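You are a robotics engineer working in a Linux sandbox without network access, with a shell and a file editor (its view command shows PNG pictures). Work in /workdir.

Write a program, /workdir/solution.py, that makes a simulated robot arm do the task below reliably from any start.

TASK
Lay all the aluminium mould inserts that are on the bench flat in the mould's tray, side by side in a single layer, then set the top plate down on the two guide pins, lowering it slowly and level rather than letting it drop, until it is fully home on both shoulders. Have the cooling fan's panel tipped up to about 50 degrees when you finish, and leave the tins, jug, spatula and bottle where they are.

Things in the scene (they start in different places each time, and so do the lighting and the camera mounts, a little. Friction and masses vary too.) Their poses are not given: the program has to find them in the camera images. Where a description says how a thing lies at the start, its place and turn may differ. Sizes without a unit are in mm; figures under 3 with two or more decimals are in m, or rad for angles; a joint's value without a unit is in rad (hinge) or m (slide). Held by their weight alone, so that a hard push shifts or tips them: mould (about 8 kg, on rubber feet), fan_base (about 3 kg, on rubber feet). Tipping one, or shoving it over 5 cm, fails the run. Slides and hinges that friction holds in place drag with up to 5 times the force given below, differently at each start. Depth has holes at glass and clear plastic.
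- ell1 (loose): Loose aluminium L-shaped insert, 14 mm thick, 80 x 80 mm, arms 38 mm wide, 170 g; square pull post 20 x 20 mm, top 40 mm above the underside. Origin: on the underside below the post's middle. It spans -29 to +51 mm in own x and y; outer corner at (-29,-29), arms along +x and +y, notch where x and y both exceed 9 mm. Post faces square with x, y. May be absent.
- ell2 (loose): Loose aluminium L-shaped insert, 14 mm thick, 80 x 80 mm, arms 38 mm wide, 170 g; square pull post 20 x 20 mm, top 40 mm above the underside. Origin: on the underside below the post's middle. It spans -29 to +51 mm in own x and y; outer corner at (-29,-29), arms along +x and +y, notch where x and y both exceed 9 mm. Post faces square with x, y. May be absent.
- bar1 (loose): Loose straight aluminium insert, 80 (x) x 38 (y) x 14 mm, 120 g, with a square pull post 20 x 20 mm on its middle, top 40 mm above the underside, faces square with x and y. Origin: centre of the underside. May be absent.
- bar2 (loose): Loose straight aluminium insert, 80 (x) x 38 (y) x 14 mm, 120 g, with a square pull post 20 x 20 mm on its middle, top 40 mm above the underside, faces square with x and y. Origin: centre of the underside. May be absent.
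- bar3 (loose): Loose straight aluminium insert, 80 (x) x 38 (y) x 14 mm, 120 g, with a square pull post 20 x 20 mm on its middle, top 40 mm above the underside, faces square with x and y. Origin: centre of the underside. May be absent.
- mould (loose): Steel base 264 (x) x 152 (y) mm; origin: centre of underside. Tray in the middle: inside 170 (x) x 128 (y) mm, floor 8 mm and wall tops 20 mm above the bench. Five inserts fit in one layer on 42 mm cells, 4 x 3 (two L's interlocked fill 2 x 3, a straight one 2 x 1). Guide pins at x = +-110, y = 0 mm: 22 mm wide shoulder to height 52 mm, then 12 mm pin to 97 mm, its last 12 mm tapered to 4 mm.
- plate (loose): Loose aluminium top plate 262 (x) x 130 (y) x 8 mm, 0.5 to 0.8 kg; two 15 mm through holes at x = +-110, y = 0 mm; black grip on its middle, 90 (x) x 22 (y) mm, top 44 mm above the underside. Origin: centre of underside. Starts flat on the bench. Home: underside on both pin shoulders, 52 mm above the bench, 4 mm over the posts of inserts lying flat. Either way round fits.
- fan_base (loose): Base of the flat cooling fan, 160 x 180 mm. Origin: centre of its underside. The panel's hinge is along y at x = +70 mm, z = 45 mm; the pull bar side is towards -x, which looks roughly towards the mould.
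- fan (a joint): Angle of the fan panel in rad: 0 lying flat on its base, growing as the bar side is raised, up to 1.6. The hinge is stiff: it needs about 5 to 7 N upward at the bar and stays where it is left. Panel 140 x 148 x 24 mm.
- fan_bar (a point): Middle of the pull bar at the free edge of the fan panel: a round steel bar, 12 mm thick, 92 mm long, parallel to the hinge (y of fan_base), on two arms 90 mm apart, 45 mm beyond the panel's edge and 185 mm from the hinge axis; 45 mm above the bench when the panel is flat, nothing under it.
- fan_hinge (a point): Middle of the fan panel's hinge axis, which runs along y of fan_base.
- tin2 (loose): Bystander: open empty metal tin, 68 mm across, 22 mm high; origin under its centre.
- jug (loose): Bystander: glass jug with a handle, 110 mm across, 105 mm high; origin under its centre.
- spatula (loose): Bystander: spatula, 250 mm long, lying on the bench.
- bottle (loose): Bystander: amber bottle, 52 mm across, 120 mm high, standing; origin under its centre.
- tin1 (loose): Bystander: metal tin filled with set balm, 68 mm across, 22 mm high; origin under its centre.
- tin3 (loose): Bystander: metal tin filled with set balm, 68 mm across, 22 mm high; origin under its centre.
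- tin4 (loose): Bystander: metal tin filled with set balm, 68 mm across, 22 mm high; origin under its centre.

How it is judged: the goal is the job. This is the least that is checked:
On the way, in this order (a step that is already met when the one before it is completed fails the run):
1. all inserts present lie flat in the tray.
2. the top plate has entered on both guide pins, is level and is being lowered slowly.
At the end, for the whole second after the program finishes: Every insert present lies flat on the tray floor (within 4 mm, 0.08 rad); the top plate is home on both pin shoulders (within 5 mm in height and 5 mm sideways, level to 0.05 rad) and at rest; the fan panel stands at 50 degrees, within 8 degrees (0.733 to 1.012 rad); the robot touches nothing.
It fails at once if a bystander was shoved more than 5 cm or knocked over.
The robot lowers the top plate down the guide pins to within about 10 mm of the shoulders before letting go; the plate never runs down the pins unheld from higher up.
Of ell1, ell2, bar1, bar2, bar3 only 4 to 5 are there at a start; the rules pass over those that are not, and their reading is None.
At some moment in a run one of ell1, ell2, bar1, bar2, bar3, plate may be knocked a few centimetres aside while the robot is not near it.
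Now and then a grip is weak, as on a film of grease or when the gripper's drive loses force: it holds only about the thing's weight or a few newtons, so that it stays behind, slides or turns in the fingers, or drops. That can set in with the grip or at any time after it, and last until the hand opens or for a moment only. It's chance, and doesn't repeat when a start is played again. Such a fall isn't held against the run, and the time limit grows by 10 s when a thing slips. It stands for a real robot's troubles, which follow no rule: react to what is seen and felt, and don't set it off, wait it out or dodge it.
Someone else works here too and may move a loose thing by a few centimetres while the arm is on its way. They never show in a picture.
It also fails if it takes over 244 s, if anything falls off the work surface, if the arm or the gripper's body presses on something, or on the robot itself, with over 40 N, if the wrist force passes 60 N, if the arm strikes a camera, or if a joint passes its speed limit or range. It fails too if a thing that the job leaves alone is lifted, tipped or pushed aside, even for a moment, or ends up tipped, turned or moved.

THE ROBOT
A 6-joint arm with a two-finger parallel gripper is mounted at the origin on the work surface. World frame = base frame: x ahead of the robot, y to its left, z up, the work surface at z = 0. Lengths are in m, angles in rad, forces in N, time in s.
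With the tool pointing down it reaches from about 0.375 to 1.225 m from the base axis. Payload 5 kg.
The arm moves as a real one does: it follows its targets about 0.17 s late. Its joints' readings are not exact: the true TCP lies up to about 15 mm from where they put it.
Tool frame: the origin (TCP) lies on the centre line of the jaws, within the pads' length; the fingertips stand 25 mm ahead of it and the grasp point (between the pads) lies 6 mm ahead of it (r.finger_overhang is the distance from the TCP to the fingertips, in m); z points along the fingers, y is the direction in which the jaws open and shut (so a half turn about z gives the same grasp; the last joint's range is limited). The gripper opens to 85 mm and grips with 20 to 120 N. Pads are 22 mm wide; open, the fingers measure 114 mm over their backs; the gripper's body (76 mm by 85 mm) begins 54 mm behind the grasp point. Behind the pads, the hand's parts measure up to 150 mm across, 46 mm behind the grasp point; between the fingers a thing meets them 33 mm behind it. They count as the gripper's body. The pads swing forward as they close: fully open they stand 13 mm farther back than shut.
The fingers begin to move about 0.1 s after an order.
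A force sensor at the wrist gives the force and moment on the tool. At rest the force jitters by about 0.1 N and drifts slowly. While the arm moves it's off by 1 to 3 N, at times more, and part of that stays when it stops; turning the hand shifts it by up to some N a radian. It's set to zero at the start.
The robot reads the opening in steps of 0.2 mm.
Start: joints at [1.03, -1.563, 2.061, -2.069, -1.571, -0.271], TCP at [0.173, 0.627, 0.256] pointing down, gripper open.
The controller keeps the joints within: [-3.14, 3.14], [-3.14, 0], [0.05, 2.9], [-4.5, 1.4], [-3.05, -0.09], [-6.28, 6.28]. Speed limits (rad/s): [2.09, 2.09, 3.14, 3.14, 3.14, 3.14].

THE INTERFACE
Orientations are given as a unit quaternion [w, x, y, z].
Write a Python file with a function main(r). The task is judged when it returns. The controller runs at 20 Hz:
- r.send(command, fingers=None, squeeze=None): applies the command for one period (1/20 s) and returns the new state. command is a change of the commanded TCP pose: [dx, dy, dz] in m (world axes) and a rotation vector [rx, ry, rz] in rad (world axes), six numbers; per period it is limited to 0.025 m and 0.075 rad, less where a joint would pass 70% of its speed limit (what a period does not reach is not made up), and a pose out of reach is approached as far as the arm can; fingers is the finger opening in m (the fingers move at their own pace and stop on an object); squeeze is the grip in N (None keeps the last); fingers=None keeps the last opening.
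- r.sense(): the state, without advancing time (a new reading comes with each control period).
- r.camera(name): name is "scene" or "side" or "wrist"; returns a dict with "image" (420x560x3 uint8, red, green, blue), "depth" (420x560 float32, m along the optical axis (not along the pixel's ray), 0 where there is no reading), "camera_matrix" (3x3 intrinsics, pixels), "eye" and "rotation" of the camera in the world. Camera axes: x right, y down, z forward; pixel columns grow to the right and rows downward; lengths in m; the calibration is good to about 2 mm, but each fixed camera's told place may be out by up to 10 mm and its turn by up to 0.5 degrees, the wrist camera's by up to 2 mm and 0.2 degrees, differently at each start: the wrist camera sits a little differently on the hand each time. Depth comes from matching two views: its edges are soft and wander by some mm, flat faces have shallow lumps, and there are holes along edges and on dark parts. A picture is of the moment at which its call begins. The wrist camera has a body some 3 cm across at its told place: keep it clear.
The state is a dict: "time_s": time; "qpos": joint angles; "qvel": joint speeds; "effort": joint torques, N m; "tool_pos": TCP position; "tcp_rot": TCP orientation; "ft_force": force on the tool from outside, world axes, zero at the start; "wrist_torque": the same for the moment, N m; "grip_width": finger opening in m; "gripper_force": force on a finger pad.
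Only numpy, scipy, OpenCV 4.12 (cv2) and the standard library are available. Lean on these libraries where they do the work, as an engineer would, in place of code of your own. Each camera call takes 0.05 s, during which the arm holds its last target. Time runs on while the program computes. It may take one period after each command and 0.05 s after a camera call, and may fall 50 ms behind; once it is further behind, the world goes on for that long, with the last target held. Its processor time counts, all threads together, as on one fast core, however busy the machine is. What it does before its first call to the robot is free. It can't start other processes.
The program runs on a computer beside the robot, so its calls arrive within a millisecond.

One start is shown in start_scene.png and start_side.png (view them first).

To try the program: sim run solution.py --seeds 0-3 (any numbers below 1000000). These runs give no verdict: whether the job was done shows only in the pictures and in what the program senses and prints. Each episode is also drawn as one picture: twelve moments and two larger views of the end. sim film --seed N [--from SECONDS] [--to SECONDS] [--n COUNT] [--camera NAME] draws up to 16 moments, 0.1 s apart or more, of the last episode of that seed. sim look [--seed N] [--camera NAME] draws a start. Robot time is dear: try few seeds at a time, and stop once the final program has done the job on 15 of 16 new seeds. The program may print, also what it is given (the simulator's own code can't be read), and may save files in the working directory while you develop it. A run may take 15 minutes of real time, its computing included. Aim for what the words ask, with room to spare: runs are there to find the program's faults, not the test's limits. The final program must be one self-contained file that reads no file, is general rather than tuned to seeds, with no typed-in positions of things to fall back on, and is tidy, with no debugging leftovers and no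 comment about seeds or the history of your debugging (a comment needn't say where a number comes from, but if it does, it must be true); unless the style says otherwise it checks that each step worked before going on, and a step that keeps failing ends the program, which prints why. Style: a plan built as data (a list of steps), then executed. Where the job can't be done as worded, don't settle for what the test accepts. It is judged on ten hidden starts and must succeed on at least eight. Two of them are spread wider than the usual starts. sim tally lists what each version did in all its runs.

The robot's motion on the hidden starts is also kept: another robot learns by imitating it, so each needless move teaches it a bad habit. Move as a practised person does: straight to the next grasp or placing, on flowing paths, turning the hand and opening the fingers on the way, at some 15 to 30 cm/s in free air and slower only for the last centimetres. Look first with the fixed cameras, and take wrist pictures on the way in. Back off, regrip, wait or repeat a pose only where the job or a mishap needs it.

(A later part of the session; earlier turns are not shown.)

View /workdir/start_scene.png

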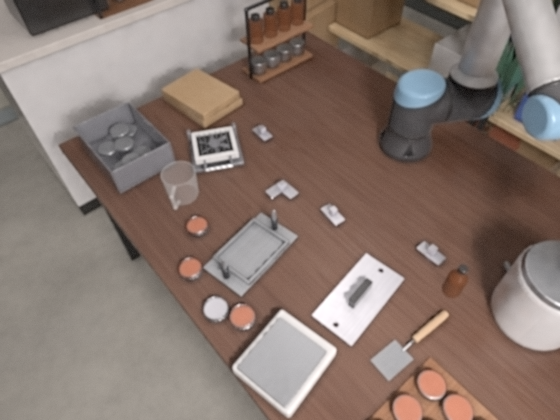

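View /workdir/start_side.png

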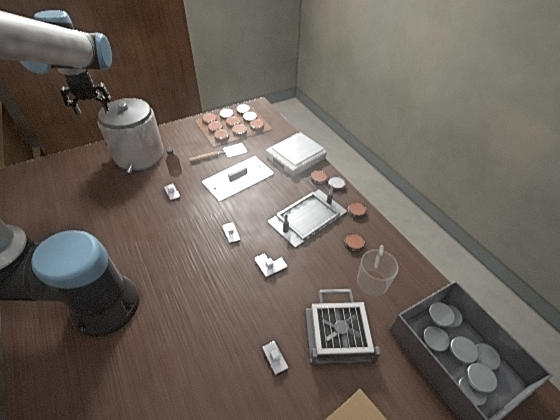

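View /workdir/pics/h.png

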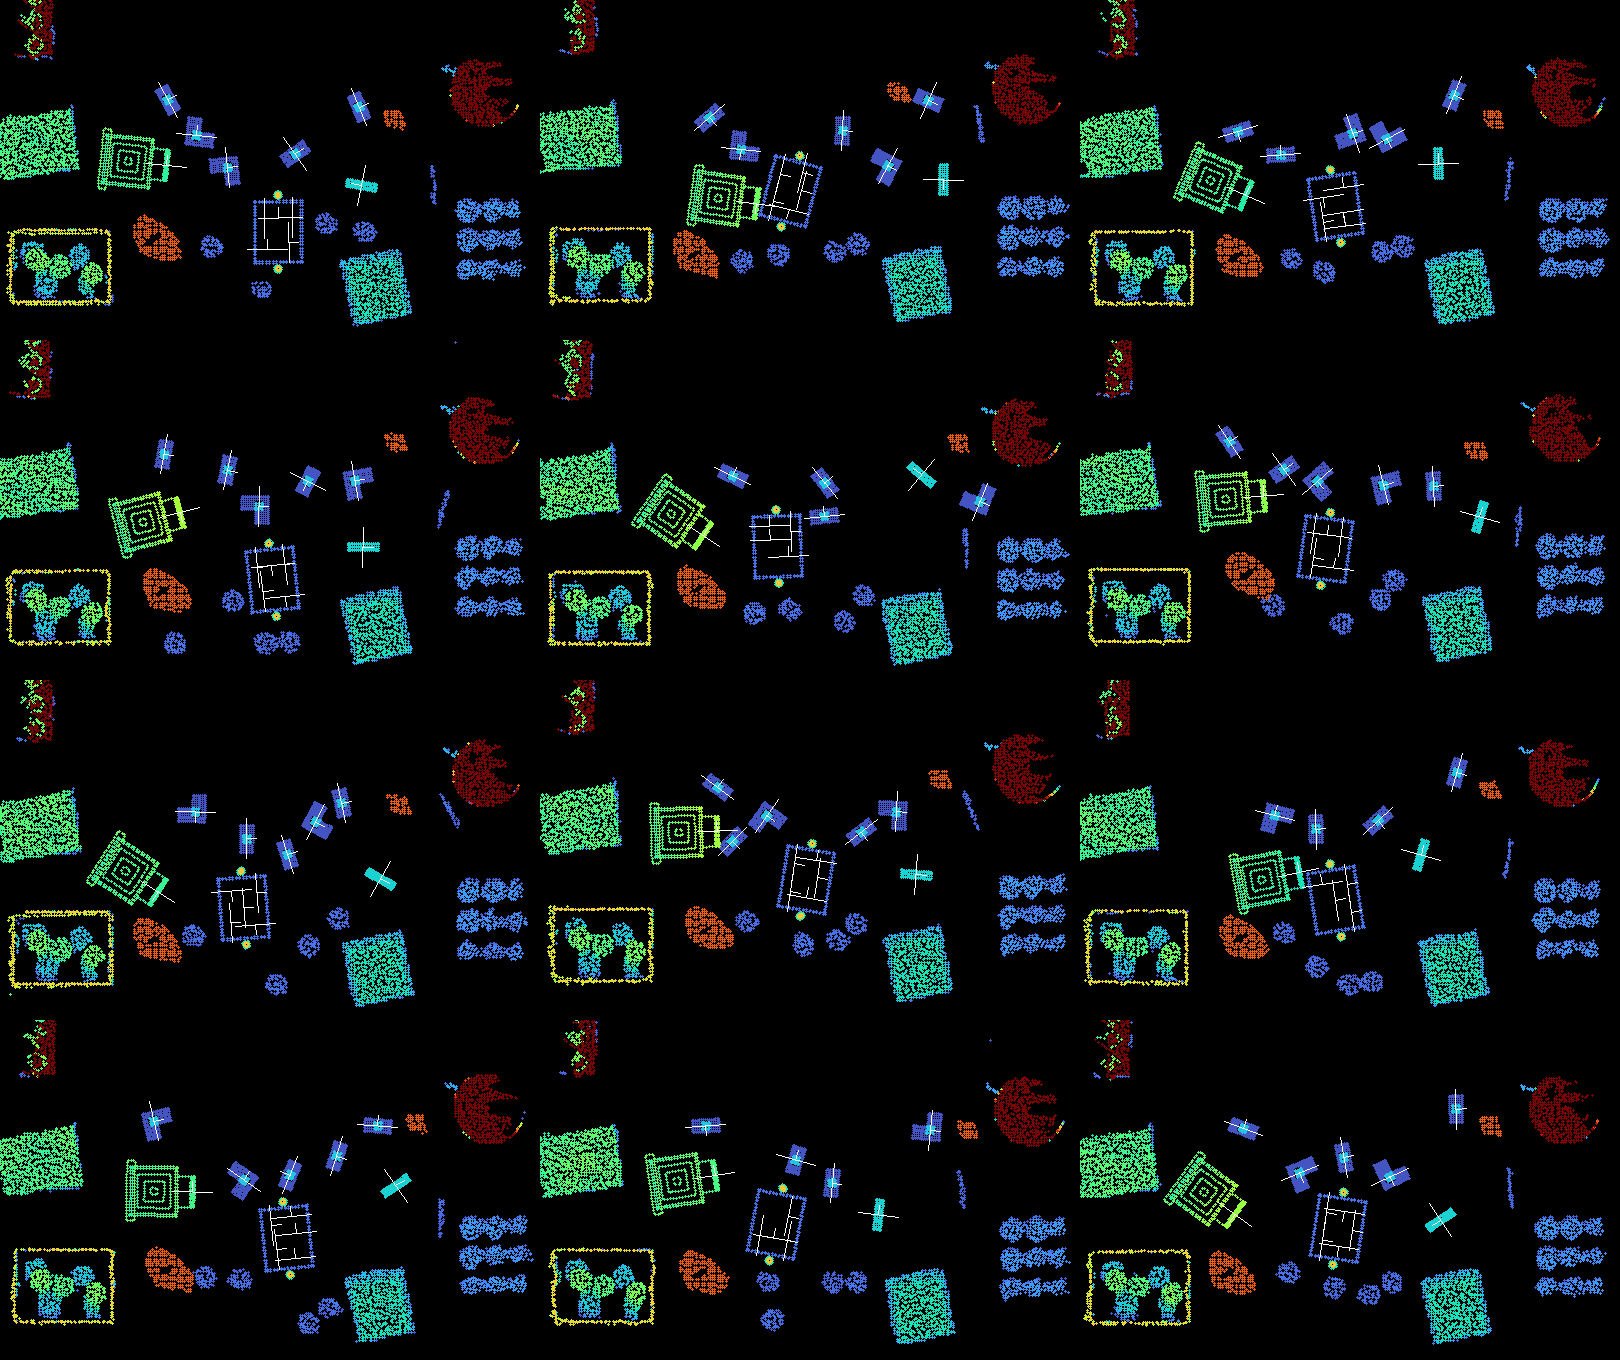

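```bash
cd /workdir; time sim run dev.py --seeds 1; cat $(ls -t runs/*.log | head -1) | head -420
```

```text
seed 1: stopped at 49.93 s: the program stopped with an error, or used up its computing time (49.93 s, 1.18 s of it while the program computed)
  peaks (forces smoothed over 0.04 s; joint_speed as a share of its limit): {'wrist_N': 13.86, 'joint_speed': 0.5}; upsets: ['bar2 knocked at 37.3 s']
  printed:
    Traceback (most recent call last):
      File "/workdir/dev.py", line 1199, in main
        _pickle.dump((R.log,R.pics),open(name+'.pkl','wb'))
        ~~~~~~~~~~~~^^^^^^^^^^^^^^^^^^^^^^^^^^^^^^^^^^^^^^^
    OSError: [Errno 27] File too large
    8.23    seated 0.6 [1.  0.7] 0.5 [ 0.6 -0.1  0.3] 0.004 0.015
    15.98    seated 0.6 [0.98 0.74] 0.49 [ 0.4 -0.1  0.2] 0.005 0.001
    21.88    seated 0.4 [0.88 0.72] 0.29 [0.1 0.2 0.2] 0.004 0.004
    29.13    seated 0.4 [0.9  0.75] 0.32 [-0.1 -0.1  0.2] -0.004 0.006
    35.38    seated 0.4 [0.84 0.7 ] 0.64 [-0.3  0.4  0.3] -0.008 0.004
    44.13    home 0.5 [1.   0.47] 0.49 [-0.1  0.1  0.2] 0.002 0.001
    Traceback (most recent call last):
      File "/workdir/dev.py", line 1193, in main
        try:_main(R)
            ~~~~~^^^
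      File "/workdir/dev.py", line 1169, in main
        Job(r).run()
        ~~~~~~~~~~^^
      File "/workdir/dev.py", line 942, in run
        getattr(self, action)(thing, how)
        ~~~~~~~~~~~~~~~~~~~~~^^^^^^^^^^^^
      File "/workdir/dev.py", line 1160, in tip
        dbg("   fan end", np.round(fit[2:4], 2), round(fit.loose * 1e3, 2), (fit.pose[:3, 3] * 1e3).round(1), np.degrees(fan_angle(fit.pose)))
        ~~~^^^^^^^^^^^^^^^^^^^^^^^^^^^^^^^^^^^^^^^^^^^^^^^^^^^^^^^^^^^^^^^^^^^^^^^^^^^^^^^^^^^^^^^^^^^^^^^^^^^^^^^^^^^^^^^^^^^^^^^^^^^^^^^^^^^
      File "/workdir/dev.py", line 1180, in dbg
        if a[0] in('step','   seated','   home','   fan end') and a[1]!='pick' and a[0]!='step' or a[0]=='!':print(line)
                                                                  ^^^^^^^^^^^^
    ValueError: The truth value of an array with more than one element is ambiguous. Use a.any() or a.all()
    
    end 49.9 runs/22139_6599
seed 1 drawn, picture: /workdir/pics/film_15_1.png
1 run
0.15 step pick straight insert
2.28    unseen
2.53    seen [3.237e+02 2.738e+02 1.000e-01] 0.377 0.019 [249. 453. 219.]
2.78    seen [323.  273.5   0. ] 0.38 0.018 [273. 398. 196.]
3.03    seen [ 3.222e+02  2.733e+02 -1.000e-01] 0.368 0.006 [296. 343. 171.]
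3.28    seen [321.2 273.3   0. ] 0.383 0.002 [315. 297. 135.]
3.53    seen [320.6 273.1  -0. ] 0.381 0.006 [321. 276.  94.]
3.78    seen [320.3 273.1   0. ] 0.383 0.008 [321. 273.  71.]
3.83    in 28.7 [-0.1  0.9] [-0.2  0.1  0.5] [ 0.04 -0.   -0.03]
3.88    in 26.2 [-0.1  0.7] [-0.1 -0.1  1. ] [ 0.05 -0.01 -0.03]
3.93    in 23.9 [-0.1  0.6] [-1.   0.1  0.1] [ 0.05 -0.01 -0.04]
3.98    in 21.3 [-0.1  0.6] [-0.4  0.4  0.9] [ 0.05 -0.   -0.03]
4.03    in 18.3 [-0.1  0.5] [-0.2  0.5  0.6] [ 0.05 -0.01 -0.03]
4.08    in 15.1 [-0.1  0.4] [-0.1 -0.1  1. ] [ 0.04 -0.   -0.03]
4.13    in 11.9 [-0.1  0.3] [0.1 0.3 0.8] [ 0.05 -0.   -0.04]
4.18    in 8.9 [-0.1  0.2] [-0.2 -0.2  0.8] [ 0.04 -0.01 -0.04]
4.23    in 6.4 [-0.   0.1] [ 0.2 -0.4  0.4] [ 0.06 -0.01 -0.03]
4.28    in 4.3 [-0.  0.] [0.1 0.1 0.5] [ 0.05  0.   -0.04]
4.33    in 2.7 [-0. -0.] [-0.1 -0.   1.1] [ 0.05 -0.01 -0.05]
4.38    close 37.9 0.0 [1.8 3.  0.2]
4.43    close 37.9 0.0 [1.7 2.7 0.2]
4.48    close 32.0 0.0 [1.7 2.8 0.1]
4.53    close 24.7 0.0 [ 1.8  2.9 -0.1]
4.58    close 19.4 30.7 [3.9 3.9 2.1]
4.63    close 19.4 31.5 [1.  2.6 4.8]
4.63 step seat straight insert
6.18    grip [0.94 0.63] 0.5 [-0.  -0.1 42. ] [ 0.013 -0.001] 1.576 31 19.4
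6.18    mould None
6.43    grip [0.97 0.65] 0.48 [-0.  -0.2 41.9] [ 0.017 -0.003] 1.575 31 19.4
6.43    mould (([6.898e+02, 2.700e+01, 6.000e-01]), (-0.0149), ([586., 114., 115.]))
6.68    grip [0.94 0.67] 0.48 [-0.2 -0.1 41.9] [ 0.019 -0.002] 1.573 31 19.4
6.68    mould (([6.90e+02, 2.71e+01, 5.00e-01]), (-0.0159), ([633.,  84., 114.]))
6.93    grip [0.94 0.67] 0.48 [-0.  -0.1 42. ] [ 0.013 -0.001] 1.577 31 19.4
6.93    mould (([6.90e+02, 2.72e+01, 4.00e-01]), (-0.0155), ([648.,  71.,  91.]))
7.18    grip [0.94 0.67] 0.48 [-0.  -0.3 41.9] [ 0.013 -0.002] 1.578 31 19.4
7.18    mould (([6.899e+02, 2.720e+01, 6.000e-01]), (-0.015), ([649.,  69.,  72.]))
7.23    in 22.4 [ 0.3 -0.5] [-0.  -0.5 -0.4] [-0.01 -0.01 -0.  ]
7.28    in 20.9 [ 0.3 -0.5] [ 0.2 -0.7  0.1] [ 0.01 -0.01 -0.01]
7.33    in 19.6 [ 0.3 -0.4] [-0.3 -0.2  0.5] [ 0.01 -0.01 -0.01]
7.38    in 18.2 [ 0.3 -0.3] [-0.4 -0.2  0.5] [ 0.01 -0.01 -0.01]
7.43    in 16.6 [ 0.3 -0.3] [0.2 0.  0.7] [ 0.   -0.01 -0.01]
7.48    in 14.9 [ 0.2 -0.2] [ 0.  -0.1  0.5] [ 0.01 -0.01 -0.01]
7.53    in 13.1 [ 0.2 -0.2] [-0.2 -0.2  0.1] [ 0.01 -0.02 -0.01]
7.58    in 11.2 [ 0.2 -0.2] [-0.3 -0.1  0.3] [ 0.01 -0.02 -0.02]
7.63    in 9.3 [ 0.2 -0.2] [-0.3  0.   0.1] [ 0.01 -0.02 -0.01]
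7.68    in 7.4 [ 0.1 -0.1] [ 0.1 -0.9  0.4] [ 0.   -0.01 -0.01]
7.73    in 5.7 [ 0.1 -0.1] [-0.2 -0.3  0.7] [ 0.   -0.01 -0.01]
7.78    in 4.2 [ 0.1 -0.1] [-0.1 -0.6  0.5] [ 0.01 -0.01 -0.01]
7.83    in 2.9 [ 0.1 -0.1] [-0.3  0.2  0.5] [ 0.02 -0.01 -0.01]
7.88    in 1.9 [ 0.  -0.1] [0.1 0.1 0. ] [ 0.01 -0.01 -0.02]
7.93    in 1.1 [ 0.  -0.1] [-0.5  0.1  2.7] [ 0.05  0.06 -0.01]
7.98    in 0.6 [ 0.  -0.1] [-0.9  0.1  6.5] [ 0.01  0.14 -0.02]
8.23    seated 0.6 [1.  0.7] 0.5 [ 0.6 -0.1  0.3] 0.004 0.015
8.23 step pick straight insert
10.38    seen [ 2.923e+02 -2.975e+02 -1.000e-01] 0.496 0.01 [ 398. -196.  120.]
10.63    seen [ 292.4 -297.     0. ] 0.494 0.008 [ 354. -243.  116.]
10.88    seen [ 292.6 -296.5    0. ] 0.494 0.007 [ 312. -281.  109.]
11.13    seen [ 2.924e+02 -2.960e+02  1.000e-01] 0.493 0.003 [ 294. -296.   85.]
11.38    seen [ 2.925e+02 -2.961e+02  1.000e-01] 0.494 0.01 [ 293. -296.   68.]
11.38    in 31.3 [-0.5  0.2] [ 0.3 -0.6  0.2] [ 0.03 -0.02 -0.04]
11.43    in 25.9 [-0.3 -0. ] [-0.3 -0.7 -0.3] [ 0.06 -0.01 -0.04]
11.48    in 23.6 [-0.2 -0.1] [ 0.2 -0.4  0.2] [ 0.06 -0.02 -0.03]
11.53    in 21.3 [-0.3 -0.1] [ 0.3 -1.2  0.3] [ 0.04 -0.01 -0.05]
11.58    in 18.4 [-0.2 -0.1] [-0.2 -0.3  0.1] [ 0.04 -0.01 -0.04]
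11.63    in 15.1 [-0.2 -0.1] [-0.5 -0.6 -0.1] [ 0.06 -0.01 -0.04]
11.68    in 11.9 [-0.1 -0. ] [-0.3 -1.1 -0.5] [ 0.05 -0.01 -0.04]
11.73    in 9.0 [-0.1 -0. ] [ 0.3 -0.9 -0.2] [ 0.05 -0.   -0.04]
11.78    in 6.4 [-0. -0.] [ 0.7 -0.3 -0.6] [ 0.05 -0.01 -0.03]
11.83    in 4.3 [ 0. -0.] [ 0.1 -0.5  0.3] [ 0.05 -0.02 -0.03]
11.88    in 2.7 [ 0. -0.] [-0.1 -0.2  0.2] [ 0.05 -0.01 -0.05]
11.93    close 37.9 0.0 [2.2 3.1 0.2]
11.98    close 37.9 0.0 [ 2.2  2.9 -0. ]
12.03    close 32.0 0.0 [2.3 3.1 0.1]
12.08    close 24.7 0.0 [ 2.1  3.1 -0.1]
12.13    close 19.4 30.2 [3.1 1.6 1.9]
12.18    close 19.4 30.9 [1.5 3.8 5.1]
12.18 step seat straight insert
14.13    grip [0.94 0.67] 0.48 [ 0.5 -0.1 42.1] [ 0.007 -0.002] 1.574 30 19.4
14.13    mould (([689.7,  28.2,   1. ]), (-0.0196), ([566., -80., 116.]))
14.38    grip [0.94 0.65] 0.48 [ 0.5 -0.2 42. ] [ 0.008 -0.   ] 1.579 30 19.4
14.38    mould (([6.898e+02, 2.820e+01, 4.000e-01]), (-0.0199), ([615., -41., 118.]))
14.63    grip [0.94 0.67] 0.48 [ 0.4 -0.1 42.1] [0.008 0.   ] 1.574 30 19.4
14.63    mould (([6.897e+02, 2.790e+01, 3.000e-01]), (-0.017), ([643., -18., 102.]))
14.88    grip [0.94 0.67] 0.48 [ 0.4 -0.2 42.1] [ 0.011 -0.   ] 1.575 30 19.4
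14.88    mould (([6.895e+02, 2.810e+01, 2.000e-01]), (-0.02), ([647., -14.,  77.]))
14.93    in 26.6 [ 0.1 -0.2] [-0.4 -0.1 -0.2] [ 0.03 -0.   -0.01]
14.98    in 23.8 [ 0.2 -0.1] [-0.  -0.2  0.7] [ 0.02 -0.02 -0.01]
15.03    in 21.8 [ 0.2 -0.1] [ 0.1 -0.7  0.4] [ 0.02 -0.01 -0.02]
15.08    in 20.1 [0.1 0. ] [ 0.1 -0.4  0.7] [ 0.02 -0.01 -0.01]
15.13    in 18.4 [0.1 0.1] [-0.2 -0.4  0.6] [ 0.02 -0.01 -0.01]
15.18    in 16.8 [0.  0.1] [-0.2 -0.3 -0. ] [ 0.   -0.01 -0.01]
15.23    in 15.0 [0.1 0.1] [-0.5  0.1  0.2] [ 0.01 -0.01 -0.02]
15.28    in 13.1 [0.1 0. ] [-0.2  0.3 -0. ] [ 0.02 -0.01 -0.  ]
15.33    in 11.2 [0.1 0. ] [-0.  -0.3 -0. ] [ 0.02 -0.   -0.02]
15.38    in 9.3 [ 0.1 -0. ] [ 0.4 -0.6  0.6] [ 0.01 -0.01 -0.01]
15.43    in 7.4 [ 0.1 -0.1] [-0.3 -0.4  0.9] [ 0.02 -0.01 -0.02]
15.48    in 5.7 [ 0.1 -0.1] [-0.1 -0.5  0.4] [ 0.01 -0.02 -0.01]
15.53    in 4.2 [ 0.1 -0.1] [-0.3  0.2  0.2] [ 0.02 -0.01 -0.01]
15.58    in 2.9 [ 0.1 -0.1] [-0.4 -0.5 -0.1] [ 0.02 -0.01 -0.01]
15.63    in 1.9 [ 0.  -0.1] [-0.3 -0.2 -0.1] [ 0.01 -0.01 -0.01]
15.68    in 1.1 [ 0.  -0.1] [-0.3  0.1  0. ] [ 0.01 -0.   -0.01]
15.73    in 0.6 [ 0.  -0.1] [-0.9  0.5  5.7] [ 0.04  0.18 -0.02]
15.98    seated 0.6 [0.98 0.74] 0.49 [ 0.4 -0.1  0.2] 0.005 0.001
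15.98 step pick L insert
16.73    unseen
16.98    seen [ 4.965e+02 -1.205e+02  2.000e-01] -1.428 0.008 [582. -62. 111.]
17.23    seen [ 4.960e+02 -1.201e+02  1.000e-01] -1.426 0.003 [531. -98. 110.]
17.48    seen [ 4.956e+02 -1.196e+02  1.000e-01] -1.438 0.003 [ 502. -117.   93.]
17.73    seen [ 4.953e+02 -1.194e+02  1.000e-01] -1.437 0.003 [ 496. -120.   72.]
17.78    in 29.4 [-0.6  0.9] [ 0.3  0.2 -0. ] [ 0.05 -0.   -0.02]
17.83    in 26.7 [-0.5  0.7] [0.4 0.4 0.5] [ 0.04 -0.01 -0.01]
17.88    in 24.3 [-0.5  0.6] [1.2 0.3 1.1] [ 0.04 -0.01 -0.02]
17.93    in 21.5 [-0.4  0.5] [0.8 0.8 0.2] [ 0.05 -0.01 -0.01]
17.98    in 18.5 [-0.4  0.4] [ 0.4  0.  -0.1] [ 0.05 -0.01 -0.01]
18.03    in 15.2 [-0.3  0.4] [0.4 0.4 0.1] [ 0.06 -0.01 -0.01]
18.08    in 12.0 [-0.2  0.3] [ 0.9  0.1 -0.1] [ 0.04 -0.01 -0.02]
18.13    in 9.0 [-0.2  0.2] [0.4 0.4 0. ] [ 0.04 -0.01 -0.02]
18.18    in 6.4 [-0.1  0.1] [0.5 0.1 0.3] [ 0.05 -0.01 -0.02]
18.23    in 4.3 [-0.1  0. ] [0.2 0.  0.2] [ 0.05 -0.01 -0.02]
18.28    in 2.7 [-0. -0.] [0.5 0.1 0.3] [ 0.05 -0.01 -0.02]
18.33    close 37.9 0.0 [ 1.8  1.5 -0.1]
18.38    close 37.9 0.0 [1.3 1.8 0.3]
18.43    close 32.0 0.0 [1.3 1.5 0. ]
18.48    close 24.7 0.0 [1.3 1.5 0.1]
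18.53    close 19.4 30.3 [3.7 0.9 2.2]
18.58    close 19.4 31.2 [0.7 1.9 4.2]
18.58 step seat L insert
19.53    grip [0.98 0.62] 0.28 [ 0.2 -0.2 42. ] [ 0.001 -0.003] 3.141 30 19.4
19.53    mould (([689.7,  28.1,   0.9]), (-0.021), ([561., -68., 125.]))
19.78    grip [0.95 0.65] 0.28 [ 0.3 -0.2 42.1] [ 0.001 -0.004] -3.142 30 19.4
19.78    mould (([6.899e+02, 2.790e+01, 4.000e-01]), (-0.0128), ([608., -31., 148.]))
20.03    grip [0.98 0.62] 0.29 [ 0.3 -0.3 42.1] [ 0.002 -0.001] -3.141 30 19.4
20.03    mould (([6.901e+02, 2.780e+01, 3.000e-01]), (-0.0152), ([657.,   8., 159.]))
20.28    grip [1.   0.59] 0.28 [ 0.3 -0.2 42.1] [ 0.001 -0.004] 3.141 30 19.4
20.28    mould (([6.90e+02, 2.75e+01, 2.00e-01]), (-0.0156), ([703.,  43., 158.]))
20.53    grip [0.98 0.65] 0.28 [ 0.3 -0.2 42.1] [ 0.002 -0.002] 3.141 30 19.4
20.53    mould (([6.901e+02, 2.740e+01, 3.000e-01]), (-0.0167), ([720.,  57., 133.]))
20.78    grip [0.96 0.66] 0.28 [ 0.3 -0.2 42.1] [ 0.003 -0.004] 3.141 30 19.4
20.78    mould (([6.894e+02, 2.730e+01, 3.000e-01]), (-0.0136), ([722.,  59.,  95.]))
21.03    grip [0.98 0.65] 0.28 [ 0.4 -0.1 42.1] [ 0.    -0.004] -3.139 30 19.4
21.03    mould (([6.888e+02, 2.730e+01, 2.000e-01]), (-0.0142), ([721.,  58.,  69.]))
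21.08    in 18.6 [0.  0.9] [-0.2  0.2 -0.1] [ 0.03  0.01 -0.01]
21.13    in 15.6 [0.  0.7] [0.1 1.2 0.3] [ 0.04 -0.01 -0.02]
21.18    in 13.2 [0.  0.7] [ 0.   0.8 -0.4] [ 0.03 -0.03 -0.02]
21.23    in 10.9 [0.  0.6] [-0.3  0.6 -0.1] [ 0.04 -0.01 -0.02]
21.28    in 8.8 [0.  0.5] [0.6 0.9 0. ] [ 0.04 -0.01 -0.01]
21.33    in 6.8 [0.1 0.4] [0.5 0.9 0.4] [ 0.05 -0.01 -0.01]
21.38    in 5.1 [0.1 0.2] [0.3 0.3 0.3] [ 0.05 -0.01 -0.01]
21.43    in 3.6 [0.1 0.1] [0.4 0.8 0.7] [ 0.04 -0.02 -0.01]
21.48    in 2.4 [0. 0.] [0.3 0.9 0.1] [ 0.05 -0.02  0.  ]
21.53    in 1.5 [ 0.  -0.1] [-0.2  0.9  0.7] [ 0.05 -0.02 -0.01]
21.58    in 0.8 [ 0.  -0.1] [-0.2  0.8  2.9] [ 0.05 -0.01 -0.  ]
21.63    in 0.4 [ 0.  -0.1] [0.1 0.7 4.1] [ 0.05 -0.01 -0.01]
21.88    seated 0.4 [0.88 0.72] 0.29 [0.1 0.2 0.2] 0.004 0.004
21.88 step pick L insert
23.83    seen [ 4.003e+02 -2.138e+02  1.000e-01] 1.439 0.001 [ 472. -156.  111.]
24.08    seen [ 4.002e+02 -2.133e+02  1.000e-01] 1.44 0.002 [ 426. -195.  108.]
24.33    seen [ 400.1 -213.     0. ] 1.437 0.001 [ 403. -212.   89.]
24.58    seen [ 400.1 -213.1    0. ] 1.435 0.002 [ 400. -213.   70.]
24.63    in 28.0 [-0.3 -0.1] [-0.6  0.3 -0. ] [ 0.08  0.02 -0.12]
24.68    in 25.9 [-0.1 -0.1] [0.1 0.4 0.9] [ 0.07  0.01 -0.13]
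24.73    in 23.8 [-0.1 -0.1] [0.6 0.7 0.8] [ 0.07  0.   -0.11]
24.78    in 21.2 [-0.1 -0.1] [ 0.4  0.5 -0.1] [ 0.08  0.01 -0.12]
24.83    in 18.3 [-0.1 -0.1] [-0.2  0.5  0.2] [ 0.07  0.   -0.12]
24.88    in 15.1 [-0.1 -0.1] [-0.  -0.   0.3] [ 0.08 -0.   -0.12]
24.93    in 11.9 [-0.1 -0.1] [0.1 0.2 0.3] [ 0.06 -0.01 -0.12]
24.98    in 9.0 [-0. -0.] [ 0.2 -0.2 -0.3] [ 0.08  0.01 -0.12]
25.03    in 6.4 [ 0. -0.] [0.2 0.  0.1] [ 0.08 -0.   -0.12]
25.08    in 4.3 [0. 0.] [0.4 0.3 0.8] [ 0.07  0.   -0.13]
25.13    in 2.7 [0. 0.] [0.2 0.5 0.5] [ 0.08  0.01 -0.12]
25.18    close 37.9 0.0 [0.7 7.7 0. ]
25.23    close 37.9 0.0 [0.6 7.6 0.2]
25.28    close 32.0 0.0 [0.9 7.6 0.2]
25.33    close 24.7 0.0 [0.7 7.6 0.2]
25.38    close 19.4 30.8 [2.4 6.2 1.9]
25.43    close 19.4 31.6 [-0.3  8.3  5.8]
25.43 step seat L insert
26.78    grip [0.98 0.6 ] 0.32 [ 0.1 -0.2 42. ] [0.005 0.001] 1.574 31 19.4
26.78    mould None
27.03    grip [0.98 0.6 ] 0.32 [ 0.  -0.2 42. ] [0.003 0.001] 1.574 31 19.4
27.03    mould None
27.28    grip [0.98 0.6 ] 0.34 [-0.1 -0.2 41.9] [0.007 0.003] 1.572 31 19.4
27.28    mould (([6.897e+02, 2.790e+01, 3.000e-01]), (-0.0129), ([672., -48., 149.]))
27.53    grip [1.   0.54] 0.33 [-0.1 -0.2 42. ] [0.007 0.004] 1.572 31 19.4
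27.53    mould (([6.898e+02, 2.750e+01, 2.000e-01]), (-0.0145), ([721., -18., 155.]))
27.78    grip [1.   0.59] 0.32 [ 0.  -0.2 42. ] [ 0.004 -0.   ] 1.573 31 19.4
27.78    mould (([6.892e+02, 2.740e+01, 2.000e-01]), (-0.0144), ([741.,  -6., 133.]))
28.03    grip [0.98 0.62] 0.34 [-0.  -0.3 42. ] [0.007 0.002] 1.573 31 19.4
28.03    mould (([6.89e+02, 2.74e+01, 3.00e-01]), (-0.016), ([742.,  -5.,  95.]))
28.28    grip [0.98 0.62] 0.34 [ 0.  -0.2 42. ] [0.006 0.004] 1.571 31 19.4
28.28    mould (([6.883e+02, 2.750e+01, 4.000e-01]), (-0.0165), ([742.,  -5.,  69.]))
28.33    in 18.9 [-0.6  0.2] [ 0.3 -0.6 -0.4] [ 0.06  0.01 -0.12]
28.38    in 15.8 [-0.5  0.2] [-0.3 -0.8  0.2] [ 0.07 -0.01 -0.12]
28.43    in 13.4 [-0.5  0.1] [-0.3 -0.6 -0.3] [ 0.06 -0.01 -0.12]
28.48    in 11.1 [-0.5  0.1] [ 0.  -0.2  0.3] [ 0.07 -0.01 -0.13]
28.53    in 9.0 [-0.4  0.1] [ 0.2 -0.2  0.7] [ 0.07 -0.02 -0.12]
28.58    in 7.0 [-0.3  0.1] [-0.1 -0.6  0.1] [ 0.06 -0.03 -0.13]
28.63    in 5.2 [-0.2  0.1] [-0.5 -0.5 -0.1] [ 0.05 -0.03 -0.13]
28.68    in 3.7 [-0.1  0.1] [-0.3  0.1 -0.2] [ 0.06 -0.01 -0.13]
28.73    in 2.5 [-0.   0.1] [-0.6 -0.1  0. ] [ 0.06 -0.01 -0.13]
28.78    in 1.6 [0. 0.] [0.1 0.  0.2] [ 0.07 -0.02 -0.12]
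28.83    in 0.9 [0.1 0. ] [-0.8  0.2  2.3] [ 0.06  0.08 -0.13]
28.88    in 0.4 [0.1 0. ] [-0.9 -0.1  4.6] [ 0.02  0.09 -0.14]
29.13    seated 0.4 [0.9  0.75] 0.32 [-0.1 -0.1  0.2] -0.004 0.006
29.13 step pick straight insert
30.68    seen [4.57e+02 8.15e+01 1.00e-01] 2.173 0.003 [531.  59. 130.]
30.93    seen [4.567e+02 8.160e+01 1.000e-01] 2.171 0.003 [479.  75. 111.]
31.18    seen [456.3  81.7   0. ] 2.175 0.001 [459.  81.  84.]
31.43    seen [4.562e+02 8.170e+01 1.000e-01] 2.175 0.002 [457.  82.  68.]
31.43    in 30.6 [-0.6  0.5] [ 0.2 -0.5  1. ] [ 0.06 -0.01 -0.06]
31.48    in 25.6 [-0.5  0.4] [0.1 0.4 0.3] [ 0.06  0.01 -0.05]
31.53    in 23.5 [-0.4  0.3] [0.5 0.1 0. ] [ 0.06 -0.01 -0.05]
31.58    in 21.2 [-0.3  0.3] [ 0.5 -0.3 -0.4] [ 0.06 -0.   -0.05]
31.63    in 18.3 [-0.3  0.3] [ 0.8 -0.1 -0.5] [ 0.06  0.   -0.05]
31.68    in 15.1 [-0.3  0.2] [ 0.2 -0.7 -0.6] [ 0.06 -0.   -0.06]
31.73    in 11.9 [-0.2  0.2] [-0.6 -0.7  0.5] [ 0.06 -0.01 -0.05]
31.78    in 9.0 [-0.1  0.1] [ 0.4 -0.4  0.1] [ 0.06 -0.01 -0.05]
31.83    in 6.4 [-0.1  0.1] [ 0.1  0.  -0. ] [ 0.06 -0.02 -0.05]
31.88    in 4.3 [-0.  0.] [ 0.2 -0.5 -0.1] [ 0.05 -0.02 -0.06]
31.93    in 2.7 [-0. -0.] [ 0.2 -0.2 -0.4] [ 0.06 -0.01 -0.05]
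31.98    close 37.9 0.0 [ 2.   4.  -0.2]
32.03    close 37.9 0.0 [1.8 3.8 0.1]
32.08    close 32.0 0.0 [ 2.1  3.9 -0.2]
32.13    close 24.7 0.0 [2.1 3.8 0.1]
32.18    close 19.4 30.5 [4.3 4.2 1.7]
32.23    close 19.4 31.2 [1.2 3.8 4.6]
32.23 step seat straight insert
32.98    grip [0.96 0.52] 0.82 [ 0.1 -0.2 42. ] [ 0.001 -0.   ] 0.003 30 19.4
32.98    mould None
33.23    grip [1.  0.5] 0.83 [ 0.1 -0.1 42. ] [0.002 0.005] 0.001 30 19.4
33.23    mould None
33.48    grip [1.  0.5] 0.85 [ 0.1  0.  42.1] [0.001 0.002] -0.007 30 19.4
33.48    mould (([690.1,  27.4,   0.8]), (-0.0178), ([579.,  47., 159.]))
33.73    grip [0.97 0.54] 0.81 [ 0.1  0.  42.1] [ 0.004 -0.003] -0.003 30 19.4
33.73    mould (([6.90e+02, 2.75e+01, 3.00e-01]), (-0.0153), ([624.,  35., 159.]))
33.98    grip [1.   0.52] 0.81 [ 0.1 -0.1 42.1] [ 0.002 -0.002] 0.0 30 19.4
33.98    mould (([6.899e+02, 2.740e+01, 3.000e-01]), (-0.0161), ([646.,  29., 138.]))
34.23    grip [0.97 0.54] 0.81 [ 0.3 -0.2 42.1] [0.    0.001] -0.0 30 19.4
34.23    mould (([6.896e+02, 2.730e+01, 3.000e-01]), (-0.0161), ([648.,  28., 100.]))
34.48    grip [0.97 0.54] 0.81 [ 0.3  0.2 42.1] [-0.001 -0.003] -0.006 30 19.4
34.48    mould (([6.893e+02, 2.750e+01, 2.000e-01]), (-0.0156), ([648.,  28.,  71.]))
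34.53    in 21.1 [-0.4  0.2] [0.4 0.8 0.3] [ 0.07  0.02 -0.14]
34.58    in 17.7 [-0.3  0.2] [-0.1  0.1  1.1] [ 0.08 -0.   -0.12]
34.63    in 15.0 [-0.3  0.2] [-0.3  0.2  1.7] [ 0.08  0.   -0.13]
34.68    in 12.6 [-0.2  0.1] [ 0.2 -0.1  0.7] [ 0.08  0.01 -0.12]
34.73    in 10.3 [-0.2  0.1] [-0.1  0.   0.4] [ 0.07  0.   -0.13]
34.78    in 8.2 [-0.1  0.1] [-0.4  0.   0.5] [ 0.08  0.01 -0.12]
34.83    in 6.3 [-0.1  0.1] [-0.3  0.   0.4] [ 0.09  0.   -0.12]
34.88    in 4.7 [-0.   0.1] [ 0.2 -0.2  0.2] [ 0.08  0.   -0.13]
34.93    in 3.3 [0.  0.1] [ 0.1 -0.1  0.7] [ 0.08  0.   -0.12]
34.98    in 2.2 [0.1 0.1] [-0.   0.3  0.6] [ 0.08  0.02 -0.13]
35.03    in 1.3 [0.1 0. ] [-0.  -0.   0.5] [ 0.08  0.02 -0.12]
35.08    in 0.7 [0.1 0. ] [0.2 0.3 0.6] [ 0.09  0.01 -0.12]
35.13    in 0.4 [0.1 0. ] [-0.6  0.5  4.7] [ 0.18  0.2  -0.12]
35.38    seated 0.4 [0.84 0.7 ] 0.64 [-0.3  0.4  0.3] -0.008 0.004
35.38 step pick plate
36.93    seen [553.3 279.7  -0. ] 1.386 0.001 [593. 173. 109.]
37.18    seen [5.534e+02 2.795e+02 1.000e-01] 1.389 0.001 [577. 215. 109.]
37.43    seen [553.4 279.1   0. ] 1.39 0.001 [562. 256. 106.]
37.68    seen [553.3 278.3  -0. ] 1.387 0.0 [555. 276.  89.]
37.93    seen [553.3 278.2   0. ] 1.386 0.001 [553. 279.  73.]
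37.93    in 40.2 [-0.3 -0.1] [-0.7 -0.2  0.3] [ 0.07  0.03 -0.15]
37.98    in 35.4 [-0.5 -0.1] [-0.6  0.1  0. ] [ 0.06  0.05 -0.15]
38.03    in 33.5 [-0.4 -0. ] [-0.5 -0.4  0.8] [ 0.07  0.04 -0.15]
38.08    in 31.6 [-0.3 -0.1] [-0.9 -0.1 -0.1] [ 0.06  0.04 -0.16]
38.13    in 29.2 [-0.3 -0.2] [-0.2 -0.5  0.7] [ 0.05  0.04 -0.14]
38.18    in 26.2 [-0.2 -0.2] [ 0.4  0.1 -0.2] [ 0.05  0.05 -0.15]
38.23    in 22.9 [-0.1 -0.2] [ 0.8 -0.3 -0.2] [ 0.06  0.03 -0.16]
38.28    in 19.3 [-0.1 -0.1] [ 0.9 -0.6  0. ] [ 0.06  0.04 -0.15]
38.33    in 15.7 [-0.1 -0.1] [-0.1 -0.5  0.8] [ 0.06  0.04 -0.15]
38.38    in 12.3 [-0. -0.] [ 0.1 -0.3  0.4] [ 0.06  0.04 -0.15]
38.43    in 9.2 [-0. -0.] [-0.3  0.7  0.6] [ 0.06  0.04 -0.15]
38.48    in 6.5 [0. 0.] [ 0.2 -0.1  0.2] [ 0.07  0.04 -0.15]
38.53    in 4.4 [0. 0.] [ 0.3 -0.1  0.1] [ 0.07  0.04 -0.15]
38.58    in 2.7 [0.  0.1] [-0.1 -0.1 -0.4] [ 0.06  0.04 -0.15]
38.63    close 42.0 0.0 [-6.2  8.  -0.1]
38.68    close 42.0 0.0 [-6.3  7.9  0.1]
38.73    close 36.1 0.0 [-6.1  7.8  0.2]
38.78    close 28.7 0.0 [-6.2  7.7  0.2]
38.83    close 21.5 33.5 [-2.4  5.2 24.2]
38.88    close 21.0 70.8 [-7.3  7.4  7.2]
38.93    close 21.0 70.9 [-7.9  7.4  6.3]
38.93 step lower plate
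40.08    grip [0.89 0.35] 0.49 [-0.7 -0.2 38.2] [0.    0.001] -3.141 69 21.0
40.08    mould None
40.33    grip [0.83 0.34] 0.49 [-0.6 -0.2 38.2] [-0.     0.001] -3.141 69 21.0
40.33    mould None
40.58    grip [0.89 0.35] 0.49 [-0.6 -0.2 38.1] [ 0.    -0.001] -3.141 69 21.0
40.58    mould (([6.899e+02, 2.700e+01, 5.000e-01]), (-0.0193), ([649., 101., 156.]))
40.83    grip [0.85 0.37] 0.5 [-0.6 -0.2 38.2] [0.    0.001] -3.141 69 21.0
40.83    mould None
41.08    grip [0.85 0.37] 0.5 [-0.7 -0.2 38.2] [0.001 0.001] -3.141 69 21.0
41.08    mould None
41.18    in 56.6 [2.1 3.2] [ 0.2 -0.1 -1. ] [-0.01 -0.05 -0.14]
41.23    in 54.6 [1.4 1.9] [-0.6 -0.3 -1. ] [ 0.03 -0.01 -0.12]
41.28    in 53.0 [1.1 1.2] [-0.3  0.5 -0.3] [ 0.05  0.   -0.13]
41.33    in 51.9 [0.9 0.7] [-0.8  0.4 -0.1] [ 0.07 -0.   -0.13]
41.38    in 51.2 [0.7 0.5] [-1.   0.1  0.2] [ 0.07  0.   -0.14]
41.43    in 50.6 [0.6 0.3] [-1.1  0.4 -0.1] [ 0.07 -0.   -0.13]
41.48    in 50.1 [0.6 0.3] [-1.  -0.   0.2] [ 0.08  0.01 -0.13]
41.53    in 49.5 [0.5 0.2] [-1.1  0.2  0.3] [ 0.08  0.02 -0.12]
41.58    in 48.8 [0.5 0.2] [-1.  -0.1 -0. ] [ 0.07  0.01 -0.13]
41.63    in 48.0 [0.5 0.2] [-0.7  0.  -0.8] [ 0.07  0.01 -0.13]
41.68    in 47.1 [0.5 0.2] [-1.1  0.6 -0.4] [ 0.08  0.01 -0.13]
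41.73    in 46.1 [0.5 0.2] [-1.2  0.5 -0.1] [ 0.07  0.   -0.12]
41.78    in 45.1 [0.5 0.2] [-1.1  0.4 -0.1] [ 0.07  0.01 -0.12]
41.83    in 44.0 [0.5 0.2] [-0.8  0.2 -0.3] [ 0.07  0.01 -0.12]
41.88    in 43.0 [0.5 0.2] [-0.7 -0.3 -0.3] [ 0.07 -0.01 -0.12]
41.93    in 41.9 [0.5 0.2] [-0.8  0.6  0. ] [ 0.07  0.02 -0.13]
41.98    in 40.8 [0.5 0.2] [-0.7  0.3 -0.4] [ 0.06  0.02 -0.13]
42.03    in 39.7 [0.5 0.2] [-0.6  0.5 -0.4] [ 0.07 -0.   -0.12]
42.08    in 38.6 [0.5 0.1] [-1.2 -0.  -0.2] [ 0.08 -0.   -0.13]
42.13    in 37.5 [0.5 0.2] [-1.1  0.3  0. ] [ 0.07  0.01 -0.14]
42.18    in 36.4 [0.5 0.1] [-0.7  0.1 -0.2] [ 0.08  0.01 -0.13]
42.23    in 35.3 [0.5 0.1] [-0.7 -0.   0. ] [ 0.06  0.01 -0.13]
42.28    in 34.2 [0.5 0.1] [-0.3  0.   0.2] [ 0.07  0.   -0.12]
42.33    in 33.1 [0.5 0.1] [-0.3  0.4 -0.1] [ 0.07  0.01 -0.12]
42.38    in 32.0 [0.5 0.1] [-0.8  0.4 -0.1] [ 0.07  0.01 -0.13]
42.43    in 30.9 [0.5 0.1] [-1.   0.2 -0.2] [ 0.07  0.02 -0.12]
42.48    in 29.8 [0.5 0.1] [-0.7 -0.1 -0.3] [ 0.08  0.01 -0.11]
42.53    in 28.7 [0.5 0.1] [-0.5  0.6 -0.2] [ 0.08  0.02 -0.11]
42.58    in 27.6 [0.5 0.1] [-0.9  0.7 -0.2] [ 0.08 -0.   -0.1 ]
42.63    in 26.5 [0.5 0.1] [-0.8 -0.1 -0.2] [ 0.07  0.01 -0.13]
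42.68    in 25.4 [0.5 0.1] [-0.7  0.3 -0.1] [ 0.07  0.   -0.14]
42.73    in 24.3 [0.5 0.1] [-0.9  0.5  0.1] [ 0.06  0.   -0.13]
42.78    in 23.2 [0.5 0.1] [-0.5 -0.3 -0.5] [ 0.07  0.01 -0.11]
42.83    in 22.1 [0.5 0.1] [-0.7  0.3 -0.5] [ 0.07  0.01 -0.1 ]
42.88    in 21.0 [0.5 0.1] [-0.8  0.2 -0.7] [ 0.08  0.   -0.12]
42.93    in 19.9 [0.5 0.1] [-1.   0.2 -0.8] [ 0.07  0.01 -0.16]
42.98    in 18.8 [0.5 0.1] [-0.6 -0.  -0.5] [ 0.07 -0.01 -0.14]
43.03    in 17.7 [0.5 0.1] [-0.5 -0.1 -0.1] [ 0.06  0.01 -0.13]
43.08    in 16.6 [0.5 0.1] [-0.8 -0.2 -0.4] [ 0.07  0.01 -0.14]
43.13    in 15.5 [0.5 0.1] [-1.2  0.2 -0.4] [ 0.07  0.01 -0.12]
43.18    in 14.4 [0.5 0.1] [-0.8  0.4 -0.2] [ 0.07  0.01 -0.1 ]
43.23    in 13.3 [0.5 0.1] [-1.1  0.4 -0.5] [ 0.07 -0.   -0.13]
43.28    in 12.2 [0.5 0.1] [-1.   0.4 -0.3] [ 0.07  0.02 -0.12]
43.33    in 11.1 [0.5 0.1] [-1.1  0.4 -0.3] [ 0.08  0.   -0.11]
43.38    in 10.0 [0.5 0.1] [-1.2  0.2 -0. ] [ 0.07  0.01 -0.13]
43.43    in 8.9 [0.5 0.1] [-1.1  0.1 -0.3] [ 0.08 -0.01 -0.12]
43.48    in 7.8 [0.5 0.1] [-0.8  0.4 -0. ] [ 0.07  0.   -0.14]
43.53    in 6.7 [0.5 0.1] [-1.7  0.6 -0.3] [ 0.08  0.01 -0.13]
43.58    in 5.6 [0.5 0.1] [-0.9  0.2 -0.3] [ 0.08  0.   -0.13]
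43.63    in 4.5 [0.5 0.1] [-0.5  0.1 -0.1] [ 0.07  0.   -0.13]
43.68    in 3.5 [0.5 0.1] [-0.9 -0.2 -0.1] [ 0.06 -0.   -0.12]
43.73    in 2.6 [0.5 0.1] [-0.8  0.2 -0.4] [ 0.07  0.   -0.13]
43.78    in 1.7 [0.5 0.1] [-0.7  0.5 -0.4] [ 0.07  0.   -0.12]
43.83    in 1.0 [0.5 0.1] [-1.2  0.5  0.3] [ 0.07  0.17 -0.13]
43.88    in 0.5 [0.5 0.1] [-1.4  0.4  5.7] [ 0.13  0.14 -0.13]
44.13    home 0.5 [1.   0.47] 0.49 [-0.1  0.1  0.2] 0.002 0.001
44.13 step pick fan
46.08    unseen
46.33    seen [ 469.9 -489.5   44.1] -1.653 0.071 [ 501. -288.  125.]
46.58    seen [ 469.7 -489.3   44.1] -1.658 0.071 [ 490. -303.  102.]
46.68    in 33.6 [-2.7  1.6] [ 0.2 -0.  -0.7] [ 0.07  0.02 -0.12]
46.73    in 31.2 [-1.8  1.1] [ 0.5 -0.7 -0.3] [ 0.08  0.03 -0.12]
46.78    in 29.6 [-1.1  0.7] [ 0.5 -0.7 -0.1] [ 0.07  0.02 -0.12]
46.83    in 28.4 [-0.5  0.4] [ 0.6 -0.1 -0.1] [ 0.07  0.02 -0.12]
46.88    in 27.3 [-0.2  0.2] [0.3 0.1 0.3] [ 0.08  0.02 -0.12]
46.93    in 26.0 [-0.  0.] [-0.1  0.4  0.7] [ 0.08  0.02 -0.13]
46.98    in 24.2 [ 0. -0.] [-0.1  0.2  0.8] [ 0.08  0.02 -0.13]
47.03    in 21.9 [ 0.  -0.1] [-0.2  0.3  0.7] [ 0.07 -0.01 -0.11]
47.08    in 19.1 [-0.  -0.1] [0.6 0.5 0.4] [ 0.08  0.01 -0.12]
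47.13    in 16.0 [-0.  -0.1] [ 0.4  0.3 -0.4] [ 0.08  0.01 -0.12]
47.18    in 12.7 [-0.  -0.1] [ 0.3 -0.3 -0.2] [ 0.08  0.01 -0.12]
47.23    in 9.7 [-0. -0.] [ 0.5 -0.   0.5] [ 0.06  0.01 -0.13]
47.28    in 7.0 [ 0. -0.] [0.2 0.4 0.3] [ 0.08 -0.   -0.12]
47.33    in 4.7 [0. 0.] [ 0.4 -0.3  0.3] [ 0.07  0.   -0.12]
47.38    in 3.0 [0.1 0. ] [ 0.4 -0.4  0. ] [ 0.08  0.01 -0.12]
47.43    close 32.0 0.0 [0.4 7.4 0.4]
47.48    close 32.0 0.0 [ 0.4  7.5 -0. ]
47.53    close 26.2 0.0 [0.4 7.8 0.4]
47.58    close 18.7 0.0 [0.2 7.3 0.1]
47.63    close 11.4 13.0 [ 2.3 27.7  6.2]
47.68    close 10.5 39.9 [ 0.6 12.4  3.5]
47.73    close 10.5 39.9 [ 0.4 12.4  3.9]
47.73 step tip fan
47.78    fan [ 485.8 -305.2   65. ] [-0.6 -2.8  0.6] 10.5
47.83    fan [ 485.7 -305.2   65.1] [ 1.  -4.2 -4.2] 10.5
47.88    fan [ 485.7 -305.2   65.4] [  3.6  -6.7 -10.3] 10.5
47.93    fan [ 485.6 -305.2   66.2] [  4.4  -6.4 -10.6] 10.5
47.98    fan [ 485.6 -305.4   67.6] [  5.   -5.7 -10.5] 10.5
48.03    fan [ 485.6 -305.5   69.6] [  4.5  -5.2 -10.6] 10.5
48.08    fan [ 485.5 -305.8   72.3] [  4.9  -5.2 -11.4] 10.5
48.13    fan [ 485.4 -306.2   75.6] [  4.3  -4.1 -12.1] 10.5
48.18    fan [ 485.3 -306.8   79.5] [  4.7  -2.9 -12.9] 10.5
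48.23    fan [ 485.3 -307.5   83.8] [  4.   -1.7 -11.9] 10.5
48.28    fan [ 485.2 -308.4   88.3] [  4.1  -0.8 -11.5] 10.5
48.33    fan [ 485.1 -309.4   92.9] [  3.3   0.1 -10.8] 10.5
48.38    fan [ 485.  -310.5   97.6] [  2.7   2.1 -10.9] 10.5
48.43    fan [ 484.8 -311.8  102.3] [  1.9   1.1 -10.3] 10.5
48.48    fan [ 484.7 -313.2  107. ] [ 2.   1.9 -9.4] 10.5
48.53    fan [ 484.6 -314.7  111.7] [ 2.7  2.  -9. ] 10.5
48.58    fan [ 484.4 -316.4  116.4] [ 2.6  2.1 -9.1] 10.5
48.63    fan [ 484.2 -318.2  121. ] [ 0.9  2.6 -9.1] 10.3
48.68    fan [ 484.1 -320.1  125.6] [ 2.   2.4 -9.7] 10.3
48.73    fan [ 483.9 -322.2  130.1] [ 1.7  2.2 -8.5] 10.3
48.78    fan [ 483.7 -324.4  134.6] [ 2.3  2.5 -8.4] 10.3
48.83    fan [ 483.5 -326.7  139. ] [ 0.9  2.9 -7.8] 10.3
48.88    fan [ 483.3 -329.1  143.3] [ 1.3  2.6 -6.9] 10.3
48.93    fan [ 483.1 -331.7  147.6] [ 1.3  3.6 -7.3] 10.3
48.98    fan [ 482.9 -334.3  151.8] [ 0.9  3.7 -7.2] 10.3
49.03    fan [ 482.7 -337.1  156. ] [ 1.3  3.3 -5.9] 10.3
49.08    fan [ 482.4 -340.   160.1] [ 1.1  3.2 -5.2] 10.3
49.13    fan [ 482.2 -343.   164.1] [ 1.6  3.5 -5.2] 10.3
49.18    fan [ 481.9 -346.1  168. ] [ 1.3  4.5 -5.3] 10.3
49.23    fan [ 481.7 -349.3  171.8] [ 2.   5.  -5.1] 10.3
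49.28    fan [ 481.4 -352.6  175.5] [ 1.   5.6 -3.7] 10.3
49.33    fan [ 481.2 -355.8  179.1] [ 0.7  5.4 -3.6] 10.3
49.38    fan [ 480.9 -358.9  182.3] [ 0.8  4.4 -3.3] 10.3
49.43    fan [ 480.7 -361.6  185.1] [ 1.2  3.6 -4.8] 10.3
49.48    fan [ 480.5 -364.   187.5] [ 1.1  4.  -4.1] 10.3
49.53    fan [ 480.4 -365.9  189.4] [ 1.5  6.3 -0.8] 10.3
49.58    fan [ 480.3 -367.4  190.8] [ 0.6  6.1 -1.6] 10.3
49.63    fan [ 480.2 -368.3  191.8] [ 0.7  5.6 -1.8] 10.3
49.68    fan [ 480.1 -369.   192.4] [ 1.   5.6 -0.8] 10.3
49.93    fan end [0.67 0.71] 0.39 [ 470.  -494.3   45.8] 47.239656974799615

real	1m21.762s
user	0m0.028s
sys	0m0.013s
```

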